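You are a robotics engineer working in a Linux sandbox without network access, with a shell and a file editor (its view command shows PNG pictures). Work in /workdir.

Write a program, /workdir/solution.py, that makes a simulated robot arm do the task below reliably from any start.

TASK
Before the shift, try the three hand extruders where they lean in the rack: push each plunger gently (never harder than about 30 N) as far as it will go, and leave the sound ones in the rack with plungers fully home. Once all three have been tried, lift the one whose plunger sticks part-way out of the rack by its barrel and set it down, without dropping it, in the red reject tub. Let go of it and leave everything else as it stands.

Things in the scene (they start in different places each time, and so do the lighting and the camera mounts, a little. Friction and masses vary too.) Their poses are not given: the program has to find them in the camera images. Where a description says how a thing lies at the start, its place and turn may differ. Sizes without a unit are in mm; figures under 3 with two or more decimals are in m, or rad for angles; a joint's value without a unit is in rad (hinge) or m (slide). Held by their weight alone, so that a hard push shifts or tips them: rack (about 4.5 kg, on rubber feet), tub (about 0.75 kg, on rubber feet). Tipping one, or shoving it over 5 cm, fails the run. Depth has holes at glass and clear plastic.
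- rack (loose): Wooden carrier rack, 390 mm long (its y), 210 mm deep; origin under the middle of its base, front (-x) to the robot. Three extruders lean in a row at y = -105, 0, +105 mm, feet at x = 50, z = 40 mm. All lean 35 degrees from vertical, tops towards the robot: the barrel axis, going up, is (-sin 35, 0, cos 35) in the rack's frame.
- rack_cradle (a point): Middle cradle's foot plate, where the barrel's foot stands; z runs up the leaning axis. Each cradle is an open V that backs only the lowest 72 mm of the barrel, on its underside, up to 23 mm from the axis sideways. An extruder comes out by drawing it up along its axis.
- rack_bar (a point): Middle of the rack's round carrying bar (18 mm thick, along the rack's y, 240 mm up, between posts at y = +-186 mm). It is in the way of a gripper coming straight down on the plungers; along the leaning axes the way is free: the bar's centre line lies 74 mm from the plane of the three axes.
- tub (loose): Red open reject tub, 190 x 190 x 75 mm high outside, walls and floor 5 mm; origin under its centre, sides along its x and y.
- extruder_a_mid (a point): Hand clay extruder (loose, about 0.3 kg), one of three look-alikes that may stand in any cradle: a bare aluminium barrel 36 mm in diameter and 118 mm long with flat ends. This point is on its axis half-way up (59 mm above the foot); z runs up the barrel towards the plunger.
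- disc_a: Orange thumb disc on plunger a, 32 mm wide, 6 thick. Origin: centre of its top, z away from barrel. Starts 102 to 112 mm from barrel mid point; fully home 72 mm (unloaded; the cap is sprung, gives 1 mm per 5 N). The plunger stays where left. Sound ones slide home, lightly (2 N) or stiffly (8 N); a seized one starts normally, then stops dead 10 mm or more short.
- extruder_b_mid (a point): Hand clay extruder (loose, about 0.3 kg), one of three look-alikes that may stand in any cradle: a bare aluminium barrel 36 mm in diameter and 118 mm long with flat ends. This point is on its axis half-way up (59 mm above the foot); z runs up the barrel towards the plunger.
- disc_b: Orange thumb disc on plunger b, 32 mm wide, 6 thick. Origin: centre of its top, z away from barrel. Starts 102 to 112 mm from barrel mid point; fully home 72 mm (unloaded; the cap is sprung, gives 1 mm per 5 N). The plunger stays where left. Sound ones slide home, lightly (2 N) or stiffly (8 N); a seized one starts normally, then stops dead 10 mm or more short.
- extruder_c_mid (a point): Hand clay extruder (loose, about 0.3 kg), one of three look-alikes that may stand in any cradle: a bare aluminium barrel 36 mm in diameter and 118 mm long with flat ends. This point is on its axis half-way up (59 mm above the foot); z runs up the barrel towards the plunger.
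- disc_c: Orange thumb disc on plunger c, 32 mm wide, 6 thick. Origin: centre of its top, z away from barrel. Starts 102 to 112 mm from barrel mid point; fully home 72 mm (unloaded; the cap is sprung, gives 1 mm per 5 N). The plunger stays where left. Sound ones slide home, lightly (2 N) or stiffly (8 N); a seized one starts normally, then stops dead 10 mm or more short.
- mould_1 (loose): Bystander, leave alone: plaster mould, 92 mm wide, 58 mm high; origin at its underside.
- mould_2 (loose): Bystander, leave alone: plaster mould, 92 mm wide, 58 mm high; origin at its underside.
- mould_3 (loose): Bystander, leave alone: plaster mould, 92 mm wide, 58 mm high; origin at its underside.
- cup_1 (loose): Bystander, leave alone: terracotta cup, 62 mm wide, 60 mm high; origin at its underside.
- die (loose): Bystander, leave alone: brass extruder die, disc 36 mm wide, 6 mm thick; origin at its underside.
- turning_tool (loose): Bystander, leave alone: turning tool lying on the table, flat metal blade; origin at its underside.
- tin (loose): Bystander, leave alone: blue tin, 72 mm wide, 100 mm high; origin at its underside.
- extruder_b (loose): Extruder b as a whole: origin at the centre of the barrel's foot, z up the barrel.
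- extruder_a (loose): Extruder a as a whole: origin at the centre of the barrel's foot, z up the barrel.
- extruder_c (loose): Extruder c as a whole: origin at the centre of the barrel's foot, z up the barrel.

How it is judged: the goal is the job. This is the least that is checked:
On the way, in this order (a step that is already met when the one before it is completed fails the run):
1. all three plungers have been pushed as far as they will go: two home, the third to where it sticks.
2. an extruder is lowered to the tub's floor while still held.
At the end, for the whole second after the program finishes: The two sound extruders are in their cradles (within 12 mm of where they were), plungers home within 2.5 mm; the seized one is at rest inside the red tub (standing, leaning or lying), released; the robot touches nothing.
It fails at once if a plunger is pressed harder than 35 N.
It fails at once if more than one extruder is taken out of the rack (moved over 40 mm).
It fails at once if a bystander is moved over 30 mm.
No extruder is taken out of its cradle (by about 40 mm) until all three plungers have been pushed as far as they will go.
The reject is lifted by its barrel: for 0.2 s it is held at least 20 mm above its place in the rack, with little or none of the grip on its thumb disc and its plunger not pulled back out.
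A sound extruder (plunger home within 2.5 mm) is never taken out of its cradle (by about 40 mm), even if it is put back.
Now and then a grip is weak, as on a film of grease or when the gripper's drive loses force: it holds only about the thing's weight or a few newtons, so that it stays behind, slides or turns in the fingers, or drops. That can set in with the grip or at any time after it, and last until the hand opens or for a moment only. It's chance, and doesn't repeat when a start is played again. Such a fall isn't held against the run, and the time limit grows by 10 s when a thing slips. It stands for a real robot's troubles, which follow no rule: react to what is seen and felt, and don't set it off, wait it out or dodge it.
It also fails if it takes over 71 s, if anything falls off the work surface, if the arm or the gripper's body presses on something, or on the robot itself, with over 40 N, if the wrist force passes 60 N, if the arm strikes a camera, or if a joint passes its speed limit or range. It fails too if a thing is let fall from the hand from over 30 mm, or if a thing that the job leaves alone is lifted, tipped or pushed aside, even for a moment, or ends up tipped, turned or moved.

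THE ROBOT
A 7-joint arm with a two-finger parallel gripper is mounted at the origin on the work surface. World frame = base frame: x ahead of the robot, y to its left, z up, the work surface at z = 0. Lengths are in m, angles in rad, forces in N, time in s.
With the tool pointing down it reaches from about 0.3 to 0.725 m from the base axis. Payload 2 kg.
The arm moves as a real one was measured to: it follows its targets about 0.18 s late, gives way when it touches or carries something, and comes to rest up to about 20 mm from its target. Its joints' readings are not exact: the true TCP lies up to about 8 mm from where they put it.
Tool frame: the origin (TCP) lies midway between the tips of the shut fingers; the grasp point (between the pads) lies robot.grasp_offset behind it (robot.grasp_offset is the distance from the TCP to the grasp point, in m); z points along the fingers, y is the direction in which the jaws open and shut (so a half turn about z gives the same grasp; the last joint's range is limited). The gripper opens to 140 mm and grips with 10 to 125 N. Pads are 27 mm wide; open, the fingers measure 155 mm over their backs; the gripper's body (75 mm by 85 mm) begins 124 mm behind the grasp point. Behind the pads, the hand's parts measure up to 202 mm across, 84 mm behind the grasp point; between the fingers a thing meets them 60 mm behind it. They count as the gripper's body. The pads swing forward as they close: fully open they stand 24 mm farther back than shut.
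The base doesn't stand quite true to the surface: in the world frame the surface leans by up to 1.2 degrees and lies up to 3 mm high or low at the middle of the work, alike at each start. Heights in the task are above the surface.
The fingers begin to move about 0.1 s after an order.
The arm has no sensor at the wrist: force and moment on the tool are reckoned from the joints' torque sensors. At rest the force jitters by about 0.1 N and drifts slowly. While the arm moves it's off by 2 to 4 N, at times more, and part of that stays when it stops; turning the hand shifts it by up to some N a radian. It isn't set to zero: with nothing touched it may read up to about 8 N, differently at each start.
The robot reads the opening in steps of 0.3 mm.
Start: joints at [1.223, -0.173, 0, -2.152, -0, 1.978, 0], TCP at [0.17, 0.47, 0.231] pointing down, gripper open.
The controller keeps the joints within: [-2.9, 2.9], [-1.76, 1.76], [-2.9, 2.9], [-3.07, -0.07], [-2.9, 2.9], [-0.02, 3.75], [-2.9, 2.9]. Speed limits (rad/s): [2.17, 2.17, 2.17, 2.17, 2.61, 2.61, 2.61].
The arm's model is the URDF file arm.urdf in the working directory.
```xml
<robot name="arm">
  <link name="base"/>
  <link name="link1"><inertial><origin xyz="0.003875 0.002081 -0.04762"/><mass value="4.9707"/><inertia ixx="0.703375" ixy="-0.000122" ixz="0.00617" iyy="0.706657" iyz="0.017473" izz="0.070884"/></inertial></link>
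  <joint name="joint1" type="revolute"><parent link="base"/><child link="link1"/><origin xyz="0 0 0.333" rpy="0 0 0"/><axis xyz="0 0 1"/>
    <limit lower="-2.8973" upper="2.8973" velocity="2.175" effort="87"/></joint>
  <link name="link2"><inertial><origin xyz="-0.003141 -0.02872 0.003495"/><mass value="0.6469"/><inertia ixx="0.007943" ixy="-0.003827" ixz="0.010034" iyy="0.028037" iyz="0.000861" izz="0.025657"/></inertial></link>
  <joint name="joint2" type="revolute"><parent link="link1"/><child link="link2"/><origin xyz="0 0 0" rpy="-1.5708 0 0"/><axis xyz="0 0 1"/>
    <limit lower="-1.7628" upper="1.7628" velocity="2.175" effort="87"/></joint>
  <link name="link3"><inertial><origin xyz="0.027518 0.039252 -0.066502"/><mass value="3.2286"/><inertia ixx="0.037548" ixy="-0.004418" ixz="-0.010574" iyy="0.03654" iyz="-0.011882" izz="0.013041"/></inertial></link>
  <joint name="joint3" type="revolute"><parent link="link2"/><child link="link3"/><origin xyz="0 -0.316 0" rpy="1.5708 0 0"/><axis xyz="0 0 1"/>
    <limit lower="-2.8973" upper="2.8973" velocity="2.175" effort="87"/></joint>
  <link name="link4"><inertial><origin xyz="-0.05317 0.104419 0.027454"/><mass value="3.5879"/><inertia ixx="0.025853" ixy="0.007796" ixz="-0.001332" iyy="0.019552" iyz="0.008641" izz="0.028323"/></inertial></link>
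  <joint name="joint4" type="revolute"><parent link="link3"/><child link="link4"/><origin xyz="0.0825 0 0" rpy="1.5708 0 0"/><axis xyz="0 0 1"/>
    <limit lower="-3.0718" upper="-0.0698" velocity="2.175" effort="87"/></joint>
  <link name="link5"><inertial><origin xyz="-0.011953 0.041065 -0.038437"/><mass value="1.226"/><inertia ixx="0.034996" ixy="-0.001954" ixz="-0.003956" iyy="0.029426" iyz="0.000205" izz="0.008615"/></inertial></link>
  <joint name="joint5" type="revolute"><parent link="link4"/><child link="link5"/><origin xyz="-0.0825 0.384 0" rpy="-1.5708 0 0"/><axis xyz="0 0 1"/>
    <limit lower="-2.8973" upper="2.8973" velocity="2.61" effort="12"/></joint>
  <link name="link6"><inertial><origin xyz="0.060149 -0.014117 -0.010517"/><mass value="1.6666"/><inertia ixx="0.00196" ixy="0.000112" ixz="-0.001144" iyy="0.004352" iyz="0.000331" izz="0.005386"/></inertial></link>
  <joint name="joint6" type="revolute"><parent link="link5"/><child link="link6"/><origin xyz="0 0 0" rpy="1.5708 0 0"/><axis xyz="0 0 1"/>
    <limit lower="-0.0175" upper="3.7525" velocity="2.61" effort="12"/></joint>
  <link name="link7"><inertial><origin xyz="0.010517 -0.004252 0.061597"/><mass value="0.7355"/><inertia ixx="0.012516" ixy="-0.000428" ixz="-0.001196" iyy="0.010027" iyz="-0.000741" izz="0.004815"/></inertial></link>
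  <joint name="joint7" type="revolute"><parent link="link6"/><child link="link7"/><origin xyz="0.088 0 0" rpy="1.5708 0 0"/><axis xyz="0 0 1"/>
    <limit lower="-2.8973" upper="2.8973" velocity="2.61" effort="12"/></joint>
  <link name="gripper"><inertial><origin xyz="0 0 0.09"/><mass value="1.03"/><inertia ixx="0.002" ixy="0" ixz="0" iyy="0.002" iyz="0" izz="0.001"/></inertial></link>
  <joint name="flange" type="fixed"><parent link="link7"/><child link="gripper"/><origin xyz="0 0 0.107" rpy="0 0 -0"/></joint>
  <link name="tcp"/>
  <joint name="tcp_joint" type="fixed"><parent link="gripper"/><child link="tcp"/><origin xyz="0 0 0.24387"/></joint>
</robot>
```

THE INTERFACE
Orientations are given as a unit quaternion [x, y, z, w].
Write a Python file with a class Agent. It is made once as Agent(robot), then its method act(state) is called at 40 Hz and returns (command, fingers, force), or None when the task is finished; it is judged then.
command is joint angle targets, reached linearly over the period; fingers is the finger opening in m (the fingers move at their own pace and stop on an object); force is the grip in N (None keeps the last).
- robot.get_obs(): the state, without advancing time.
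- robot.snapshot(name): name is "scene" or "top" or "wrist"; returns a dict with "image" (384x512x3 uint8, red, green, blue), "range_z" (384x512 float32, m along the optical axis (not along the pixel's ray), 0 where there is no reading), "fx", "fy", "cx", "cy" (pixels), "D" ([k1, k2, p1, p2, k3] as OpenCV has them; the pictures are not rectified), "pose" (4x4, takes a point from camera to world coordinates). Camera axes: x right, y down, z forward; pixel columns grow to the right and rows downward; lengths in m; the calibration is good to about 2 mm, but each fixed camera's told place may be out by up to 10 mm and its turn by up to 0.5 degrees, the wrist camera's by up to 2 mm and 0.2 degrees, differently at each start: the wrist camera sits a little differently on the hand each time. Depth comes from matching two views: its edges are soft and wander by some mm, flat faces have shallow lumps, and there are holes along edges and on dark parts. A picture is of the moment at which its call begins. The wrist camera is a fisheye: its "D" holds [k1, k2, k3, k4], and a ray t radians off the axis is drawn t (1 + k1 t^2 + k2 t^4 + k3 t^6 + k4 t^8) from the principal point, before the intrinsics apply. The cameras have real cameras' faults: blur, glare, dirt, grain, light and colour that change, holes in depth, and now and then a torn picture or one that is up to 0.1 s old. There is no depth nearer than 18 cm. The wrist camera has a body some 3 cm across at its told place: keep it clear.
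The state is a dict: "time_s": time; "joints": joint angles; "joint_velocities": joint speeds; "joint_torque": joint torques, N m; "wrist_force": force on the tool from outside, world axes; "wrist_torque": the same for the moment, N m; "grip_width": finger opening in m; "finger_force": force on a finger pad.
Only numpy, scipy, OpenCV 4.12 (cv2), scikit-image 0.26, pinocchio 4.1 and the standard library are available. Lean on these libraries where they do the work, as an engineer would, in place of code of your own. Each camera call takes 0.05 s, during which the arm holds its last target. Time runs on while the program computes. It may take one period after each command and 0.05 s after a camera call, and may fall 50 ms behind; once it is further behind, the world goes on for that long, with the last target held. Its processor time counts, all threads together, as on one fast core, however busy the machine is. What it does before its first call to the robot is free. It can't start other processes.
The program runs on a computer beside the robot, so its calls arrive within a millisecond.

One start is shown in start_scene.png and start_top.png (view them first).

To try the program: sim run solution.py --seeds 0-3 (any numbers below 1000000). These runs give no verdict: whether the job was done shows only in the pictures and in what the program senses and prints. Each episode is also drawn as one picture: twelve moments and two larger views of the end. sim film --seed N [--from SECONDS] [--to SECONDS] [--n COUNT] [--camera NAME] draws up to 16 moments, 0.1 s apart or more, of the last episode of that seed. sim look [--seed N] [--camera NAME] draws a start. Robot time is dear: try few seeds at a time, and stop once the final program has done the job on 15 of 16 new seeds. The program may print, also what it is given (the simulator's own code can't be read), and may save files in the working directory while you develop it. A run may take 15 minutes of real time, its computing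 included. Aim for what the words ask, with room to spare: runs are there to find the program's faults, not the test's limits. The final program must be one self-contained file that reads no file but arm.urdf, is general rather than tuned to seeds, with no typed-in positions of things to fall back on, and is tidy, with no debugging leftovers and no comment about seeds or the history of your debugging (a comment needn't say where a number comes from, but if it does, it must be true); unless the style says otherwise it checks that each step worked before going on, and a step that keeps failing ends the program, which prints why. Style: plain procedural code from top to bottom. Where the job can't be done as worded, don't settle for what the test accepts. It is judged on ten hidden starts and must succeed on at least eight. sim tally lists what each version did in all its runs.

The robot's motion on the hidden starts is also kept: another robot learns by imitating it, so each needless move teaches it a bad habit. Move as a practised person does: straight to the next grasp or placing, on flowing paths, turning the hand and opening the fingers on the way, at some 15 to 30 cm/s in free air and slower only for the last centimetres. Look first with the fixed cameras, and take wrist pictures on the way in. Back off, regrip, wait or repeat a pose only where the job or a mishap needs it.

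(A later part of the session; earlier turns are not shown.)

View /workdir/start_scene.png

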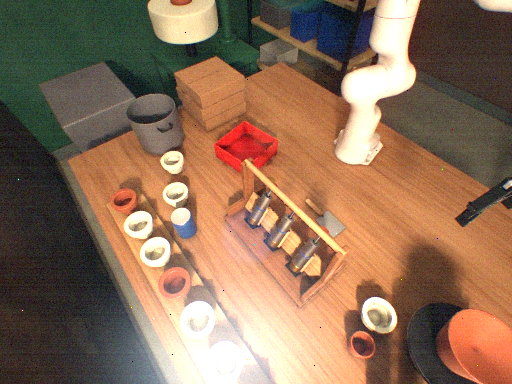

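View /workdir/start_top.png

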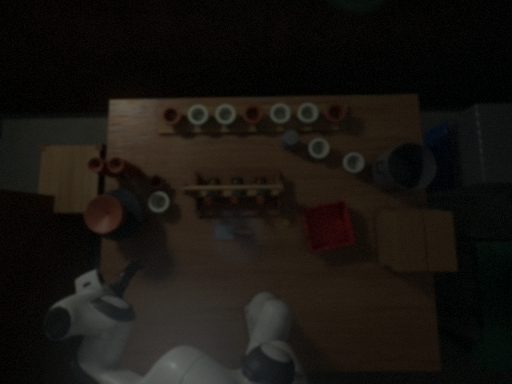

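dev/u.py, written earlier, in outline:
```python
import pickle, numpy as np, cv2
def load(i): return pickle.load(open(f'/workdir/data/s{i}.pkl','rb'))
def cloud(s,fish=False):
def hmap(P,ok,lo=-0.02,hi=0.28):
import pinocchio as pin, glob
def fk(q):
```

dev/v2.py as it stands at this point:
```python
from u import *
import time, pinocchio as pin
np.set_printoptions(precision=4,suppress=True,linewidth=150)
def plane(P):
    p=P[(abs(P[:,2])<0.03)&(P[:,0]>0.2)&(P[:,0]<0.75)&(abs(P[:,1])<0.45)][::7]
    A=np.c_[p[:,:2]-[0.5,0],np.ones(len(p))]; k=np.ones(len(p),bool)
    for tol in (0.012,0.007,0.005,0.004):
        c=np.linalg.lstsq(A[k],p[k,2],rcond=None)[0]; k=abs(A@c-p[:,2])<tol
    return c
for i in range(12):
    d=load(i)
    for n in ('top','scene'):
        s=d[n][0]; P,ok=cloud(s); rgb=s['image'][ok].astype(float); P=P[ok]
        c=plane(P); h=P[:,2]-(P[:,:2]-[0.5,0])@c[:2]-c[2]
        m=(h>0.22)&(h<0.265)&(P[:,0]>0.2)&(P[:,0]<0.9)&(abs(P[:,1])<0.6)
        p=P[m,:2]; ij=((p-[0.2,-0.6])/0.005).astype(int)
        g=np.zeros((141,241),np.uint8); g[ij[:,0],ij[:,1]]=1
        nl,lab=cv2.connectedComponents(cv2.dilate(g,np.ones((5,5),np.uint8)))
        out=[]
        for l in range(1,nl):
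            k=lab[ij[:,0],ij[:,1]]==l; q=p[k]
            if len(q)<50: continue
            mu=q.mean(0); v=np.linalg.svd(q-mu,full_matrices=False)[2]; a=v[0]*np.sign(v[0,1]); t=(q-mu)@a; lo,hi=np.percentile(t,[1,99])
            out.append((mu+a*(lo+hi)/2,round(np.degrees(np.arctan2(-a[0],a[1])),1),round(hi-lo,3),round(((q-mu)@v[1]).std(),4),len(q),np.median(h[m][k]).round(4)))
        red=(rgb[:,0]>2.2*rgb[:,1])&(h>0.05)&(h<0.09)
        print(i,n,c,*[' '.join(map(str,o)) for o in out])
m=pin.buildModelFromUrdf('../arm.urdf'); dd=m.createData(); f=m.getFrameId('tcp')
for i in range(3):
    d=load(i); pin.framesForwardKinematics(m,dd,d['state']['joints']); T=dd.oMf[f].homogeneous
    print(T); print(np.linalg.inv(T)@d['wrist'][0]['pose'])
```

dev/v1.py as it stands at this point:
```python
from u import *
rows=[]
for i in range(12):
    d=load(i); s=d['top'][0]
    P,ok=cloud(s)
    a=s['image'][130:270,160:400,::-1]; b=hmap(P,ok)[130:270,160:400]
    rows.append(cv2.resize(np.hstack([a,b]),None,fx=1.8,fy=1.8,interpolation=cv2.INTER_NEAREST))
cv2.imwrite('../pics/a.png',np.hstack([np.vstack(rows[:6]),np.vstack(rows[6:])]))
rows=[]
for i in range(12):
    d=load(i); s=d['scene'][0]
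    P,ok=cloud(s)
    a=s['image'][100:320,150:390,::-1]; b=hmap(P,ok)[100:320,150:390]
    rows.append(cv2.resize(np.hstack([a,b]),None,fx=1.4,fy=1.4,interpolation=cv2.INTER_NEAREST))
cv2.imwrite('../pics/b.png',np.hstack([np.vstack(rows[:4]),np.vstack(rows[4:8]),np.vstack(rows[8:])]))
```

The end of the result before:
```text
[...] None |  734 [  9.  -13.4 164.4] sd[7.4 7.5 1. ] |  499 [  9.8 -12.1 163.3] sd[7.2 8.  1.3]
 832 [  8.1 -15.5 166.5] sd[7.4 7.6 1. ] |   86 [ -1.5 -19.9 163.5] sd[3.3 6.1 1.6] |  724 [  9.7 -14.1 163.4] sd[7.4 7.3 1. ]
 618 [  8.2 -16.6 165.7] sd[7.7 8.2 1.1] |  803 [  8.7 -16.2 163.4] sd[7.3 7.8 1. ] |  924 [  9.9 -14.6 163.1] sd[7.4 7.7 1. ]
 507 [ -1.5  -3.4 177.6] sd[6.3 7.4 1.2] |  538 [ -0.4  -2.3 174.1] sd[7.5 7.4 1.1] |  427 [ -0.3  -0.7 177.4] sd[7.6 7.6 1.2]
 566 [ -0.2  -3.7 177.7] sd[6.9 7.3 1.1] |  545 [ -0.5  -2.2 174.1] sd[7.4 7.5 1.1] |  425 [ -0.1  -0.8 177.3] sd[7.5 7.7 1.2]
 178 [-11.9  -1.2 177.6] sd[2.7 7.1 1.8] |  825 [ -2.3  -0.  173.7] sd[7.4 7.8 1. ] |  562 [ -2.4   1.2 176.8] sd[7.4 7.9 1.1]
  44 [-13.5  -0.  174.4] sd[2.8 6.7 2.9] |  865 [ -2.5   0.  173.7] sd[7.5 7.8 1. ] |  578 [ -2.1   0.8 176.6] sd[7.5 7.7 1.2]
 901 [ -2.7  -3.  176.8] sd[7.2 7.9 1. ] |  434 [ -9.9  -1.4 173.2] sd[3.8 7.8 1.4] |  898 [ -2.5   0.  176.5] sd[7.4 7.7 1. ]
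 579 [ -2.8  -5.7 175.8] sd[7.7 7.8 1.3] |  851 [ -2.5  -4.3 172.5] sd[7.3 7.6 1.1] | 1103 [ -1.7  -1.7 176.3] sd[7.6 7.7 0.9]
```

```bash
cd /workdir/dev; cat > v6.py <<'E'
from u import *
exec(open('v2.py').read().split('for i in range(12)')[0].split('\n',3)[3])
tiles=[]
for i in range(12):
    d=load(i); row=[]
    for n in ('top','scene'):
        s=d[n][0]; P,ok=cloud(s); rgb=cv2.blur(s['image'],(3,3))[ok].astype(float)+1; P=P[ok]
        c=plane(P); h=P[:,2]-(P[:,:2]-[0.5,0])@c[:2]-c[2]
        area=(P[:,0]>0.15)&(P[:,0]<0.85)&(abs(P[:,1])<0.6)&(h>-0.02)
        red=np.log(rgb[:,0]/rgb[:,1]); base=np.median(red[area&(abs(h)<0.01)])
        m=area&(h<0.09)&(red>base+0.35)
        p=P[m,:2]; ij=((p-[0.15,-0.6])/0.005).astype(int)
        g=np.zeros((141,241),np.uint8); g[ij[:,0],ij[:,1]]=1
        nl,lab=cv2.connectedComponents(cv2.dilate(g,np.ones((3,3),np.uint8)))
        out=[]
        for l in range(1,nl):
            k=lab[ij[:,0],ij[:,1]]==l; q=p[k]
            if len(q)<200: continue
            r=cv2.minAreaRect((q*1000).astype(np.float32)); out.append(f"{np.round(r[0])} {np.round(r[1])} {r[2]:.0f} n={len(q)} red={np.median(red[m][k])-base:.2f} h={np.percentile(h[m][k],[10,95]).round(3)}")
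        print(i,n,round(base,2),*out,sep=' | ')
        row.append(g*255)
    tiles.append(np.hstack(row))
cv2.imwrite('../pics/a.png',np.hstack([np.vstack(tiles[:4]),np.vstack(tiles[4:8]),np.vstack(tiles[8:])]))
E
python v6.py
```

View /workdir/pics/a.png

```text
0 | top | 0.23 | [ 404. -332.] [211. 222.] 10 n=1960 red=0.85 h=[-0.001  0.05 ]
0 | scene | 0.39 | [291. 568.] [ 64. 197.] 86 n=504 red=0.48 h=[-0.002  0.018] | [ 389. -361.] [271. 295.] 4 n=1865 red=1.98 h=[0.005 0.064] | [525. 538.] [123. 147.] 90 n=990 red=0.59 h=[-0.002  0.052] | [ 579. -166.] [122.  46.] 10 n=209 red=0.58 h=[0.006 0.061]
1 | top | 0.24 | [ 447. -174.] [204. 206.] 14 n=1851 red=0.66 h=[0.001 0.043]
1 | scene | 0.38 | [ 426. -174.] [231. 228.] 20 n=2038 red=0.97 h=[0.004 0.063] | [566. 269.] [177.  87.] 85 n=220 red=0.43 h=[0.013 0.059] | [553. 465.] [61. 72.] 9 n=349 red=0.58 h=[0.004 0.05 ]
2 | top | 0.32 | [ 455. -397.] [264. 210.] 76 n=2109 red=0.85 h=[-0.001  0.05 ]
2 | scene | 0.41 | [408. 508.] [244. 146.] 13 n=1619 red=0.45 h=[-0.002  0.022] | [ 422. -409.] [366. 228.] 71 n=1973 red=1.89 h=[0.002 0.064] | [566. -41.] [195.  71.] 66 n=258 red=0.65 h=[0.012 0.075] | [595. 160.] [172.  57.] 85 n=308 red=0.62 h=[0.013 0.044] | [607. 506.] [120.  57.] 77 n=920 red=0.91 h=[0.    0.051]
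3 | top | 0.28 | [ 436. -235.] [213. 199.] 80 n=1807 red=0.81 h=[0.    0.048]
3 | scene | 0.4 | [ 426. -245.] [283. 224.] 73 n=2038 red=1.90 h=[0.003 0.063] | [468. 560.] [114.  35.] 45 n=418 red=0.50 h=[-0.002  0.081] | [541. 467.] [50. 64.] 86 n=405 red=1.39 h=[0.005 0.051]
4 | top | 0.25 | [ 494. -313.] [216. 206.] 79 n=1868 red=0.77 h=[0.001 0.051]
4 | scene | 0.43 | [ 478. -313.] [262. 222.] 73 n=2381 red=1.54 h=[0.003 0.063] | [471. 562.] [109.  40.] 41 n=313 red=0.59 h=[-0.     0.084] | [511. 148.] [ 48. 362.] 8 n=331 red=0.51 h=[0.013 0.048] | [633. 415.] [59. 50.] 89 n=358 red=0.93 h=[0.004 0.051]
5 | top | 0.22 | [ 459. -361.] [228. 211.] 72 n=1919 red=0.70 h=[0.    0.053]
5 | scene | 0.53 | [380. 527.] [424. 146.] 0 n=3152 red=0.63 h=[-0.002  0.01 ] | [ 439. -386.] [424. 246.] 60 n=2361 red=2.43 h=[0.001 0.062] | [550. 414.] [103.  58.] 35 n=434 red=0.86 h=[-0.     0.048] | [688. 208.] [130.  58.] 65 n=275 red=0.72 h=[0.011 0.055] | [797. 224.] [362.  16.] 90 n=262 red=0.53 h=[-0.003  0.008]
6 | top | 0.36 | [ 558. -357.] [239. 218.] 86 n=2057 red=0.97 h=[0.   0.05]
6 | scene | 0.45 | [ 567. -317.] [380. 284.] 90 n=2386 red=1.90 h=[0.001 0.065] | [521. 547.] [102. 178.] 68 n=989 red=0.74 h=[0.    0.055] | [641.  -7.] [ 40. 152.] 0 n=221 red=0.48 h=[0.013 0.058]
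7 | top | 0.33 | [ 388. -183.] [200. 207.] 9 n=1902 red=0.76 h=[0.001 0.046]
7 | scene | 0.8 | [369. 484.] [231. 438.] 90 n=4868 red=1.15 h=[-0.003  0.043] | [ 374. -186.] [275. 253.] 10 n=2763 red=2.96 h=[0.003 0.064] | [611.  87.] [179. 473.] 9 n=2301 red=0.81 h=[0.006 0.068]
8 | top | 0.38 | [ 406. -400.] [250. 215.] 85 n=2159 red=0.91 h=[0.001 0.053]
8 | scene | 0.38 | [ 405. -396.] [274. 205.] 85 n=1957 red=0.83 h=[0.004 0.063] | [622. 458.] [63. 61.] 32 n=535 red=0.74 h=[0.005 0.052]
9 | top | 0.24 | [ 431. -262.] [194. 214.] 10 n=1794 red=0.65 h=[0.001 0.047]
9 | scene | 0.48 | [423. 481.] [373. 236.] 0 n=3230 red=0.60 h=[-0.002  0.052] | [ 401. -281.] [240. 288.] 11 n=2527 red=2.08 h=[0.002 0.063]
10 | top | 0.29 | [ 478. -355.] [202. 225.] 10 n=1881 red=0.77 h=[-0.    0.05]
10 | scene | 0.4 | [ 477. -387.] [266. 353.] 21 n=2287 red=1.96 h=[0.002 0.065] | [469. 563.] [140.  62.] 13 n=485 red=0.48 h=[-0.002  0.065] | [ 567. -104.] [90. 76.] 13 n=210 red=0.51 h=[0.016 0.074] | [578. 413.] [53. 61.] 53 n=406 red=1.14 h=[0.005 0.052]
11 | top | 0.16 | [ 396. -251.] [176. 149.] 22 n=976 red=0.43 h=[-0.001  0.048]
11 | scene | 0.57 | [448. -54.] [832. 281.] 73 n=3411 red=2.67 h=[0.002 0.064] | [361. 481.] [286. 232.] 76 n=3069 red=1.61 h=[-0.003  0.009] | [578. 476.] [203.  77.] 86 n=1616 red=0.90 h=[-0.003  0.045]
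```

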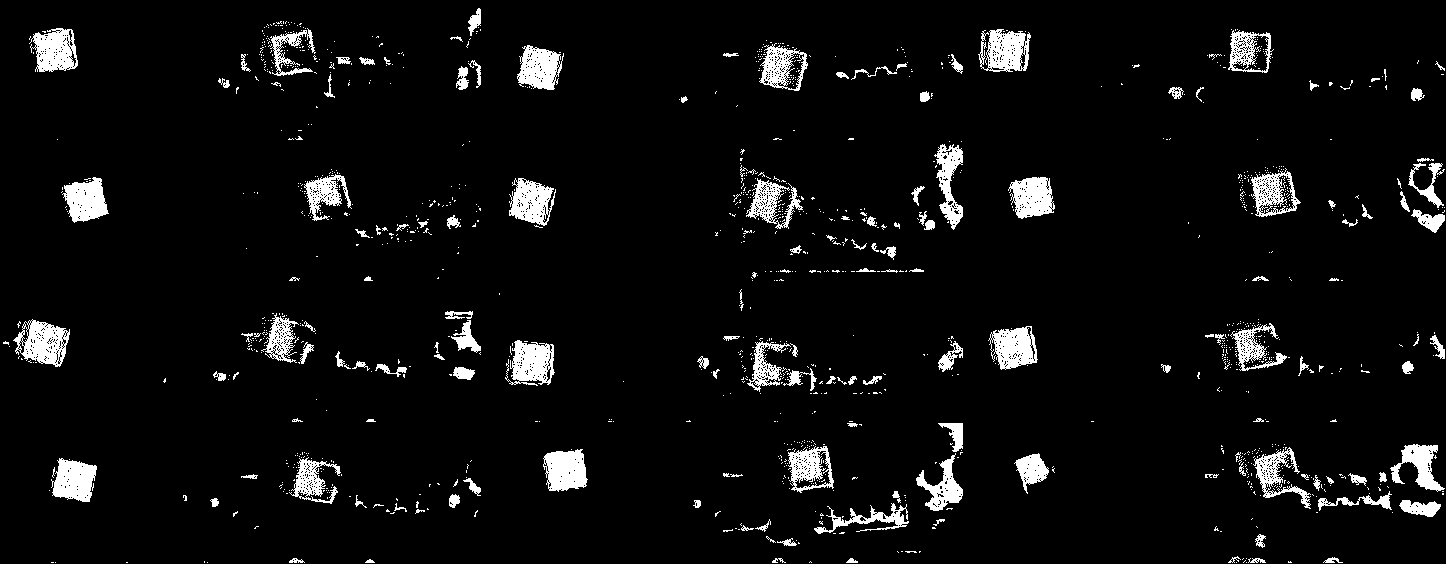

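```bash
cd /workdir; cat > solution.py <<'E'
"""Try the three extruders in the rack, then stand the seized one in the red tub.

The job is the generator `job` at the end of the file: it reads from top to bottom and yields
one arm command per control period. Units are m, rad, N and s.
"""
from collections import deque
from types import SimpleNamespace

import cv2
import numpy as np
import pinocchio as pin
from scipy.optimize import least_squares
from scipy.spatial.transform import Rotation

# The things. Lengths along an extruder are counted from the foot of its barrel.
LEAN = np.radians(35)
CRADLE_PITCH = 0.105
FOOT_X, FOOT_Z = 0.050, 0.040
BAR_HEIGHT, POST_Y = 0.240, 0.186
BARREL_LENGTH, BARREL_RADIUS = 0.118, 0.018
DISC_HOME, DISC_START = 0.131, 0.166
EXTRUDER_WEIGHT = 3.0
TUB_WALL = 0.0925                       # from the tub's centre to the middle of a wall
TUB_FLOOR = 0.005

# The arm yields like springs in its joints and at its flange. Values fitted to recorded moves.
DT = 0.025
LAG = 0.18
JOINT_STIFFNESS = np.diag([40.0, 30, 50, 25, 35, 25, 10])
JOINT_DAMPING = np.diag([4.0, 6, 5, 5, 3, 2, 1])
FLANGE_STIFFNESS = np.diag([400.0, 400, 400, 15, 15, 15])
FLANGE_DAMPING = np.diag([37.0, 37, 37, 2, 2, 2])
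JOINT_FRICTION = np.array([0.5, 1.1, 0.8, 0.9, 0.75, 0.5, 0.45])
COMMAND_DELAY = 0.09

# How the job is done.
TRIM_RATE = 2.5                         # 1/s, integral action on the joint error
SMOOTHING = np.hanning(16)[1:-1]        # rounds the corners, starts and stops of every path
FAST, NEAR, TURN_RATE = 0.26, 0.12, 1.0
PRESS_STIFFNESS = 900.0                 # N/m, virtual spring that builds up a push
PUSH_FORCE = 19.0
SET_DOWN_FORCE = 7.0
GRIP_FORCE = 30.0
GRIP_OPENING = 0.070
ELBOW_LIMIT = -2.93

MODEL = pin.buildModelFromUrdf("arm.urdf")
DATA = MODEL.createData()
TCP, FLANGE = MODEL.getFrameId("tcp"), MODEL.getFrameId("gripper")
UP = np.array([0.0, 0.0, 1.0])


class Failure(Exception):
    """A step did not work and cannot be put right."""


# ---------------------------------------------------------------- kinematics

def unit(v):
    return v / np.linalg.norm(v)


def tool_pose(q):
    pin.framesForwardKinematics(MODEL, DATA, q)
    return DATA.oMf[TCP].translation.copy(), DATA.oMf[TCP].rotation.copy()


def jacobian(q, frame):
    return pin.computeFrameJacobian(MODEL, DATA, q, frame, pin.LOCAL_WORLD_ALIGNED)


def solve_joints(q, pos, rot, rounds=3):
    """The joints next to q that put the tool at a pose."""
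    for _ in range(rounds):
        p, r = tool_pose(q)
        jac = jacobian(q, TCP)
        step = jac.T @ np.linalg.solve(jac @ jac.T + 1e-4 * np.eye(6),
                                       np.r_[pos - p, pin.log3(rot @ r.T)])
        q = q + step / max(1.0, abs(step).max() / 0.1)
    return q


def tool_rotation(pointing, jaws):
    """Fingers along `pointing`, opening as nearly as possible along `jaws`."""
    x = unit(np.cross(jaws, pointing))
    return np.column_stack([x, np.cross(pointing, x), pointing])


# ---------------------------------------------------------------- motion

def make_arm(robot, state):
    q = np.array(state["joints"])
    pos, rot = tool_pose(q)
    return SimpleNamespace(
        robot=robot, state=state, q=q, pos=pos, rot=rot,
        trail=deque([(pos, rot)] * len(SMOOTHING), maxlen=len(SMOOTHING)),
        past=deque([(state["time_s"], q)], maxlen=12), trim=np.zeros(7),
        forces=deque(maxlen=12), push=np.zeros(3), load=0.0, carried=0.0,
        opening=state["grip_width"], rays={})


def tip(arm):
    """Where the joint readings put the TCP."""
    return tool_pose(np.array(arm.state["joints"]))[0]


def lagged_joints(arm):
    """Where the joints should be by now, given that the arm follows late."""
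    times, joints = zip(*arm.past)
    return np.array([np.interp(arm.state["time_s"] - LAG, times, j) for j in np.transpose(joints)])


def tick(arm):
    """One control period towards the smoothed reference pose (arm.pos, arm.rot)."""
    arm.trail.append((arm.pos, arm.rot))
    positions, rotations = zip(*arm.trail)
    pos = np.average(positions, axis=0, weights=SMOOTHING)
    rot = Rotation.from_matrix(rotations).mean(SMOOTHING).as_matrix()
    q = solve_joints(arm.q, pos, rot)
    speed = (q - arm.q) / DT

    error = lagged_joints(arm) - arm.state["joints"]
    jac = jacobian(q, TCP)
    if arm.push.any():
        along = np.linalg.pinv(jac)[:, :3] @ unit(arm.push)
        error -= along * (unit(arm.push) @ jac[:3] @ error)
    arm.trim = np.clip(arm.trim + TRIM_RATE * DT * error, -0.08, 0.08)
    arm.carried += 0.12 * (arm.load - arm.carried)

    flange = jacobian(q, FLANGE)
    stiffness = JOINT_STIFFNESS + flange.T @ FLANGE_STIFFNESS @ flange
    damping = JOINT_DAMPING + flange.T @ FLANGE_DAMPING @ flange
    torque = (JOINT_FRICTION * np.tanh(speed / 0.03) + damping @ speed
              + jac[:3].T @ (arm.push + arm.carried * UP))
    command = q + arm.trim + np.linalg.solve(stiffness, torque) - (LAG - COMMAND_DELAY) * speed
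    command = np.clip(command, MODEL.lowerPositionLimit + 0.03, MODEL.upperPositionLimit - 0.03)

    arm.q = q
    arm.past.append((arm.state["time_s"] + DT, q))
    yield command, arm.opening, GRIP_FORCE
    arm.forces.append(np.array(arm.state["wrist_force"]))


def hold(arm, seconds):
    for _ in range(round(seconds / DT)):
        yield from tick(arm)


def move(arm, pos, rot=None, speed=FAST):
    """Lead the reference straight to a pose. The arm trails it, so moves flow into each other."""
    start, start_rot = arm.pos, arm.rot
    turn = np.zeros(3) if rot is None else pin.log3(rot @ start_rot.T)
    seconds = max(np.linalg.norm(pos - start) / speed, np.linalg.norm(turn) / TURN_RATE, DT)
    for part in np.linspace(0, 1, round(seconds / DT) + 1)[1:]:
        arm.pos = start + part * (pos - start)
        arm.rot = pin.exp3(part * turn) @ start_rot
        yield from tick(arm)


def press(arm, direction, speed, force, free, reach):
    """Advance along `direction` until the tip has stopped against `force`.

    Nothing is expected in the way before the point `free`; the force reading is zeroed up to
    there. Returns where the tip stopped, or None if it passed the point `reach`.
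    """
    zero = np.mean(arm.forces, axis=0)
    travelled = deque(maxlen=6)
    effort = 0.0
    for _ in range(round(6.0 / DT)):
        here = tip(arm)
        travelled.append(here @ direction)
        if (here - free) @ direction < 0:
            zero = np.mean(arm.forces, axis=0)
        else:
            # Travel that the arm cannot make is taken out of the path and turned into force.
            short = (tool_pose(lagged_joints(arm))[0] - here) @ direction
            shift = 0.25 * short
            effort = np.clip(effort + PRESS_STIFFNESS * shift, 1e-3, force + 5.0)
            shift_reference(arm, -shift * direction)
            arm.push = effort * direction
        felt = (zero - np.mean(list(arm.forces)[-3:], axis=0)) @ direction
        stopped = travelled[-1] - travelled[0] < 0.0012
        if felt > force + 6.0 or (stopped and felt > force - 3.0 and effort > force - 3.0):
            return here
        if (here - reach) @ direction > 0:
            break
        arm.pos = arm.pos + speed * DT * direction
        yield from tick(arm)
    return None


def shift_reference(arm, offset):
    """Displace the reference together with its recent past."""
    change = np.linalg.pinv(jacobian(arm.q, TCP))[:, :3] @ offset
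    arm.pos = arm.pos + offset
    arm.q = arm.q + change
    arm.trail.extend([(p + offset, r) for p, r in arm.trail])
    for i, (time, q) in enumerate(list(arm.past)):
        arm.past[i] = (time, q + change)


def ease_off(arm, direction):
    """End a press: bring the reference back to the tip and let the force die away."""
    ahead = (tool_pose(arm.q)[0] - tip(arm)) @ direction
    arm.pos = tool_pose(arm.q)[0]
    arm.trail.extend([(arm.pos, arm.rot)] * len(SMOOTHING))
    push = arm.push
    for part in np.linspace(1, 0, 7)[1:]:
        shift_reference(arm, -ahead / 6 * direction)
        arm.push = part * push
        yield from tick(arm)


# ---------------------------------------------------------------- seeing

def look(arm, camera):
    """A picture as world points with their colours."""
    shot = arm.robot.snapshot(camera)
    depth = shot["range_z"].ravel()
    if camera not in arm.rays:
        rows, columns = shot["range_z"].shape
        pixels = np.dstack(np.meshgrid(np.arange(columns), np.arange(rows))).reshape(-1, 1, 2)
        matrix = np.array([[shot["fx"], 0, shot["cx"]], [0, shot["fy"], shot["cy"]], [0, 0, 1]])
        undistort = cv2.fisheye.undistortPoints if camera == "wrist" else cv2.undistortPoints
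        flat = undistort(pixels.astype(np.float32), matrix, np.array(shot["D"], float))[:, 0]
        arm.rays[camera] = np.c_[flat, np.ones(len(flat), np.float32)]
    pose = np.array(shot["pose"])
    seen = np.flatnonzero(depth > 0)
    points = (arm.rays[camera][seen] * depth[seen, None]) @ pose[:3, :3].T + pose[:3, 3]
    return points, shot["image"].reshape(-1, 3)[seen]


def in_reach(points):
    return (points[:, 0] > 0.2) & (points[:, 0] < 0.8) & (abs(points[:, 1]) < 0.6)


def fit_table(points):
    """The work surface as (a, b, c) in z = a x + b y + c."""
    low = points[in_reach(points) & (abs(points[:, 2]) < 0.03)][::7]
    if len(low) < 300:
        return None
    terms = np.c_[low[:, :2], np.ones(len(low))]
    on = np.ones(len(low), bool)
    for tolerance in (0.012, 0.007, 0.005, 0.004):
        plane = np.linalg.lstsq(terms[on], low[on, 2], rcond=None)[0]
        on = abs(terms @ plane - low[:, 2]) < tolerance
    return plane


def table_z(table, points):
    return points[..., :2] @ table[:2] + table[2]


def clusters(xy, gap, least):
    """Index arrays of the groups of at least `least` points lying more than `gap` apart."""
    if len(xy) < least:
        return []
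    cells = ((xy - xy.min(axis=0)) / 0.004).astype(int)
    grid = np.zeros(cells.max(axis=0) + 1, np.uint8)
    grid[tuple(cells.T)] = 1
    size = round(gap / 0.004)
    labels = cv2.connectedComponents(cv2.dilate(grid, np.ones((size, size))))[1][tuple(cells.T)]
    return [np.flatnonzero(labels == n) for n in np.flatnonzero(np.bincount(labels) >= least)]


def find_bar(points):
    """The rack's (x, y, yaw) from its carrying bar. The points' z is their height."""
    high = points[abs(points[:, 2] - BAR_HEIGHT) < 0.022, :2]
    for group in clusters(high, 0.04, 80):
        middle = high[group].mean(axis=0)
        along, across = np.linalg.svd(high[group] - middle, full_matrices=False)[2]
        along = along * np.sign(along[1])
        first, last = np.percentile((high[group] - middle) @ along, [1, 99])
        if abs(last - first - 2 * POST_Y) < 0.04 and np.std(high[group] @ across) < 0.012:
            return np.r_[middle + along * (first + last) / 2, np.arctan2(-along[0], along[1])]
    return None


def find_tub(points, colours):
    """The tub's (x, y, yaw): square walls fitted round the reddest patch of its size."""
    low = points[:, 2] < 0.09
    points, colours = points[low], colours[low].astype(float) + 8
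    redness = np.log(colours[:, 0] / colours[:, 1])
    redness -= np.median(redness)
    corner = points[:, :2].min(axis=0)
    cells = tuple(((points[:, :2] - corner) / 0.01).astype(int).T)
    red, count = np.zeros((2, cells[0].max() + 1, cells[1].max() + 1))
    np.add.at(red, cells, redness)
    np.add.at(count, cells, 1)
    patch = cv2.blur(red / np.maximum(count, 1), (17, 17), borderType=cv2.BORDER_CONSTANT)
    guess = corner + 0.01 * (np.array(np.unravel_index(patch.argmax(), patch.shape)) + 0.5)

    near = np.linalg.norm(points[:, :2] - guess, axis=1) < 0.16
    walls = points[near & (points[:, 2] > 0.025) & (redness > patch.max() / 3), :2]
    if len(walls) < 60:
        return None

    def off_wall(pose):
        c, s = np.cos(pose[2]), np.sin(pose[2])
        return abs((walls - pose[:2]) @ [[c, -s], [s, c]]).max(axis=1) - TUB_WALL

    fit = min((least_squares(off_wall, [*guess, yaw], loss="cauchy", f_scale=0.005, max_nfev=15)
               for yaw in (-0.4, 0.4)), key=lambda result: result.cost)
    return fit.x if np.mean(abs(fit.fun) < 0.012) > 0.7 else None


def survey(arm):
    """Table, rack and tub from the two fixed cameras."""
    for attempt in range(4):
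        tables, bars, tubs = [], [], []
        for camera in ("top", "scene"):
            points, colours = look(arm, camera)
            table = fit_table(points)
            if table is None:
                continue
            points[:, 2] -= table_z(table, points)
            keep = in_reach(points) & (points[:, 2] > -0.02)
            tables.append(table)
            bars.append(find_bar(points[keep]))
            tubs.append(find_tub(points[keep], colours[keep]))
        bars = [bar for bar in bars if bar is not None]
        tubs = [tub for tub in tubs if tub is not None]
        if bars and tubs and (len(bars) == 2 or attempt > 0):
            if np.ptp(bars, axis=0)[:2].max() < 0.04 and np.ptp(tubs, axis=0)[:2].max() < 0.04:
                return np.mean(tables, axis=0), np.mean(bars, axis=0), np.mean(tubs, axis=0)[:2]
    raise Failure("the fixed cameras do not show the rack and the tub")


def make_rack(table, x, y, yaw):
    """The rack's axes. `lean` holds as columns: off the cradles, along the row, up the barrels."""
    up = unit(np.r_[-table[:2], 1.0])
    back = unit(np.cross([-np.sin(yaw), np.cos(yaw), 0.0], up))
    row = np.cross(up, back)
    axis = np.cos(LEAN) * up - np.sin(LEAN) * back
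    origin = np.array([x, y, table_z(table, np.array([x, y]))])
    feet = [origin + FOOT_X * back + FOOT_Z * up + side * CRADLE_PITCH * row for side in (1, 0, -1)]
    return SimpleNamespace(origin=origin, up=up, back=back, row=row, axis=axis, feet=np.array(feet),
                           lean=np.column_stack([np.cross(row, axis), row, axis]))


def find_disc(points, rack, guess, radius):
    """Centre of the top of the thumb disc near `guess`, or None unless all of it is seen."""
    local = (points[abs(points[:, 2] - guess[2]) < 0.06] - guess) @ rack.lean
    local = local[(np.hypot(local[:, 0], local[:, 1]) < radius) & (abs(local[:, 2]) < 0.03)]
    if len(local) < 100:
        return None
    face = local[abs(local[:, 2] - np.percentile(local[:, 2], 85)) < 0.005]
    if len(face) < 100:
        return None
    face = face[np.linalg.norm(face - np.median(face, axis=0), axis=1) < 0.022]
    if len(face) < 100 or abs(face[:, :2].std(axis=0) - 0.0077).max() > 0.0012:
        return None
    return guess + rack.lean @ face.mean(axis=0)


# ---------------------------------------------------------------- the steps of the job

def working_rotation(arm, rack):
    """The hand in line with the extruders, or as nearly so as the elbow can fold."""
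    for tilt in np.arange(LEAN, np.radians(17), -np.radians(2)):
        rot = tool_rotation(np.sin(tilt) * rack.back - np.cos(tilt) * rack.up, -rack.row)
        q, elbow = solve_joints(arm.q, rack.feet[0] + 0.3 * rack.axis, rot, 25), 0.0
        for foot in rack.feet:
            q = solve_joints(q, foot + 0.19 * rack.axis, rot, 8)
            elbow = min(elbow, q[3])
        if elbow > ELBOW_LIMIT:
            break
    return rot


def approach_discs(arm, rack, rot):
    """Swing in to the first extruder, sighting the three discs on the way down its axis."""
    guesses = rack.feet + DISC_START * rack.axis
    arm.opening = GRIP_OPENING
    yield from move(arm, guesses[0] + 0.15 * rack.axis, rot)
    yield from move(arm, guesses[0] + 0.10 * rack.axis, speed=NEAR)
    sightings = [[], [], []]
    for picture in range(10):
        if picture < 3:
            yield from move(arm, arm.pos - 0.015 * rack.axis, speed=0.08)
        else:
            yield from hold(arm, 0.1)
        points = look(arm, "wrist")[0]
        for seen, guess in zip(sightings, guesses):
            disc = find_disc(points, rack, guess, 0.045)
            if disc is not None:
                seen.append(disc)
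        if picture >= 2 and min(map(len, sightings)) >= 2:
            return np.array([np.median(seen, axis=0) for seen in sightings])
    raise Failure("the wrist camera does not show all three thumb discs")


def push_plunger(arm, rack, disc):
    """Push one plunger until it stops. Returns how far up the axis the fingertips then are."""
    # Fingers that lean less than the barrel touch with their far edge, so that is aimed instead.
    slant = arm.rot[:, 0] @ -rack.axis
    aim = disc - min(0.009, 0.1 * slant) * arm.rot[:, 0]
    yield from move(arm, aim + 0.018 * rack.axis, speed=NEAR)
    stop = yield from press(arm, -rack.axis, 0.04, PUSH_FORCE,
                            free=aim + 0.008 * rack.axis, reach=aim - 0.055 * rack.axis)
    yield from ease_off(arm, -rack.axis)
    if stop is None:
        raise Failure("a plunger gave no stop")
    return stop


def job(arm):
    table, bar, tub = survey(arm)
    rack = make_rack(table, *bar)
    rot = working_rotation(arm, rack)
    discs = yield from approach_discs(arm, rack, rot)
    print("discs", ((discs - rack.feet) @ rack.lean * 1000).round(1).tolist(), "tilt", np.degrees(np.arccos(-rot[2, 2])))

    arm.opening = 0.0
    stops = []
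    for n, disc in enumerate(discs):
        if n:
            yield from move(arm, arm.pos + 0.015 * rack.axis)
            yield from move(arm, disc + 0.028 * rack.axis + 0.03 * rack.row)
            yield from move(arm, disc + 0.024 * rack.axis)
        stops.append((yield from push_plunger(arm, rack, disc)))
    ends = (np.array(stops) - rack.feet) @ rack.axis
    print("ends", (ends * 1000).round(1), "travel", ((discs - stops) @ rack.axis * 1000).round(1))
    seized = int(np.argmax(ends))
    home = np.delete(ends, seized).mean()
    top = discs[seized] - ((discs[seized] - stops[seized]) @ rack.axis) * rack.axis
    foot = top - (ends[seized] - home + DISC_HOME - 0.003) * rack.axis

    yield from move(arm, arm.pos + 0.02 * rack.axis)
    arm.opening = GRIP_OPENING
    yield from move(arm, top + 0.025 * rack.axis)
    look(arm, "wrist")
    yield from move(arm, foot + 0.11 * rack.axis, speed=NEAR)
    look(arm, "wrist")
    yield from move(arm, foot + 0.083 * rack.axis, speed=0.07)
    yield from hold(arm, 0.35)
    look(arm, "wrist")
    arm.opening = 0.0
    yield from hold(arm, 0.7)
    look(arm, "wrist")
    arm.load = EXTRUDER_WEIGHT
    yield from move(arm, arm.pos + 0.095 * rack.axis + 0.004 * rack.lean[:, 0], speed=NEAR)
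    look(arm, "wrist")
    upright = pin.exp3(LEAN * rack.row) @ rot
    front = arm.pos - 0.07 * rack.back + 0.01 * rack.up
    yield from move(arm, front, pin.exp3(LEAN / 2 * rack.row) @ rot)
    look(arm, "wrist")
    floor = np.r_[tub, table_z(table, tub) + TUB_FLOOR]
    yield from move(arm, rack.origin - 0.12 * rack.back - 0.23 * rack.row + 0.2 * rack.up, upright)
    yield from move(arm, floor + 0.19 * rack.up)
    look(arm, "wrist")
    yield from move(arm, floor + 0.11 * rack.up, speed=NEAR)
    look(arm, "wrist")
    stop = yield from press(arm, -rack.up, 0.035, SET_DOWN_FORCE, floor + 0.1 * rack.up, floor + 0.04 * rack.up)
    print("set down", stop - floor)
    arm.load = 0.0
    yield from ease_off(arm, -rack.up)
    arm.opening = GRIP_OPENING
    yield from hold(arm, 0.4)
    yield from move(arm, arm.pos + 0.11 * rack.up)
    yield from hold(arm, 0.5)
    look(arm, "wrist"), look(arm, "scene"), look(arm, "top")


class Agent:
    def __init__(self, robot):
        self.robot = robot
        self.arm = self.steps = None

    def act(self, state):
        if self.arm is None:
            self.arm = make_arm(self.robot, state)
            self.steps = job(self.arm)
        self.arm.state = state
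        try:
            return next(self.steps, None)
        except Failure as reason:
            print(f"Stopped: {reason}.")
            return None
E
cat > dev/tail.py <<'E'

import pickle as _pk, time as _tm, traceback as _tb
_A=Agent
class _R:
    def __init__(s,r,o): s.r=r; s.o=o; s.grasp_offset=r.grasp_offset
    def get_obs(s): return s.r.get_obs()
    def snapshot(s,n):
        st=s.r.get_obs(); x=s.r.snapshot(n); s.o.pics.append((n,st,x)); return x
class Agent(_A):
    def __init__(s,r): s.log=[]; s.pics=[]; super().__init__(_R(r,s))
    def act(s,st):
        t0=_tm.process_time()
        try: c=super().act(st)
        except Exception: print(_tb.format_exc()); c=None
        a=s.arm
        if c is not None: s.log.append(dict(st=st,cmd=c[0],open=c[1],q=a.q.copy(),push=a.push.copy(),trim=a.trim.copy(),cpu=_tm.process_time()-t0,late=lagged_joints(a)))
        if c is None or (st['time_s']>69 and not hasattr(s,'d')):
            s.d=1; f=s.pics[0][2]['pose']; key='%05d'%(int(abs(np.array(f)[:3,3]).sum()*1e7)%100000)
            print('log',key); _pk.dump((s.log,s.pics),open('/workdir/data/r_%s.pkl'%key,'wb'))
        return c
E
cat > dev/run.sh <<'E'
cd /workdir; cat solution.py ${2:-/dev/null} dev/tail.py > dev/logged.py; sim run dev/logged.py --seeds $1
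E
cat > dev/t1.py <<'E'
import os,sys,time; os.chdir('/workdir'); sys.path.insert(0,'/workdir')
from u import *; import solution as S
class R:
    def __init__(s,d): s.d=d; s.n=0
    def snapshot(s,n): s.n+=1; return s.d[n][(s.n-1)//2%3]
ft=S.find_tub
def f(*a):
    r=ft(*a); print(r,end=' '); return r
S.find_tub=f
for i in range(12):
    d=load(i); r=R(d); arm=S.make_arm(r,d['state']); t=time.process_time(); o=S.survey(arm); t1=time.process_time()
    rot=S.working_rotation(arm,S.make_rack(o[0],*o[1])); t2=time.process_time(); S.look(arm,'wrist'); t3=time.process_time();S.look(arm,'wrist'); t4=time.process_time()
    print(r.n,o[1],np.degrees(np.arccos(-rot[2,2])).round(),np.diff([t,t1,t2,t3,t4]))
E
cd dev; OMP_NUM_THREADS=1 OPENBLAS_NUM_THREADS=1 python t1.py
```

```text
[ 0.4065 -0.32    0.1466] [ 0.4159 -0.3321  0.1647] 4 [ 0.517   0.0302 -0.0181] 29.0 [0.1054 0.0098 0.0147 0.0043]
[ 0.4457 -0.1639  0.2302] [ 0.4329 -0.1615  0.237 ] 4 [0.5582 0.1529 0.1403] 35.0 [0.1032 0.0017 0.018  0.006 ]
[ 0.4559 -0.3678 -0.2653] [ 0.4418 -0.357  -0.2763] 4 [ 0.5386  0.0579 -0.1361] 31.0 [0.0874 0.0037 0.0152 0.0043]
[ 0.4361 -0.2214 -0.2055] [ 0.442  -0.2195 -0.2018] 4 [ 0.5397  0.1575 -0.1502] 34.0 [0.0842 0.0015 0.0146 0.0047]
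[ 0.4887 -0.3048 -0.2238] [ 0.492  -0.2946 -0.1963] 4 [0.467  0.1339 0.1235] 25.0 [0.0846 0.0071 0.0142 0.0046]
[ 0.4562 -0.3433 -0.2723] [ 0.4616 -0.3499 -0.2758] 4 [ 0.6264  0.1014 -0.1885] 35.0 [0.0897 0.0016 0.0166 0.0055]
[ 0.5472 -0.3431 -0.0849] [ 0.5561 -0.3414 -0.1152] 4 [0.5919 0.0205 0.0093] 35.0 [0.0884 0.0017 0.0159 0.0053]
[ 0.3867 -0.1734  0.1442] [ 0.3813 -0.1604  0.15  ] 4 [0.5811 0.114  0.1184] 35.0 [0.0891 0.0016 0.0148 0.0042]
[ 0.4019 -0.3763 -0.1028] [ 0.4122 -0.3735 -0.0739] 4 [0.5249 0.1028 0.0762] 33.0 [0.0842 0.0029 0.0158 0.0056]
[ 0.4306 -0.2504  0.173 ] [ 0.416  -0.2532  0.1679] 4 [0.4838 0.223  0.3141] 31.0 [0.0894 0.0041 0.0161 0.0048]
[ 0.4772 -0.3407  0.1871] [ 0.48   -0.3355  0.184 ] 4 [ 0.5518  0.0545 -0.1165] 35.0 [0.0869 0.0016 0.0158 0.0055]
[ 0.3954 -0.2246  0.3062] [ 0.4034 -0.2317  0.2929] 4 [0.4933 0.1471 0.0485] 26.0 [0.0925 0.0061 0.0164 0.0044]
```

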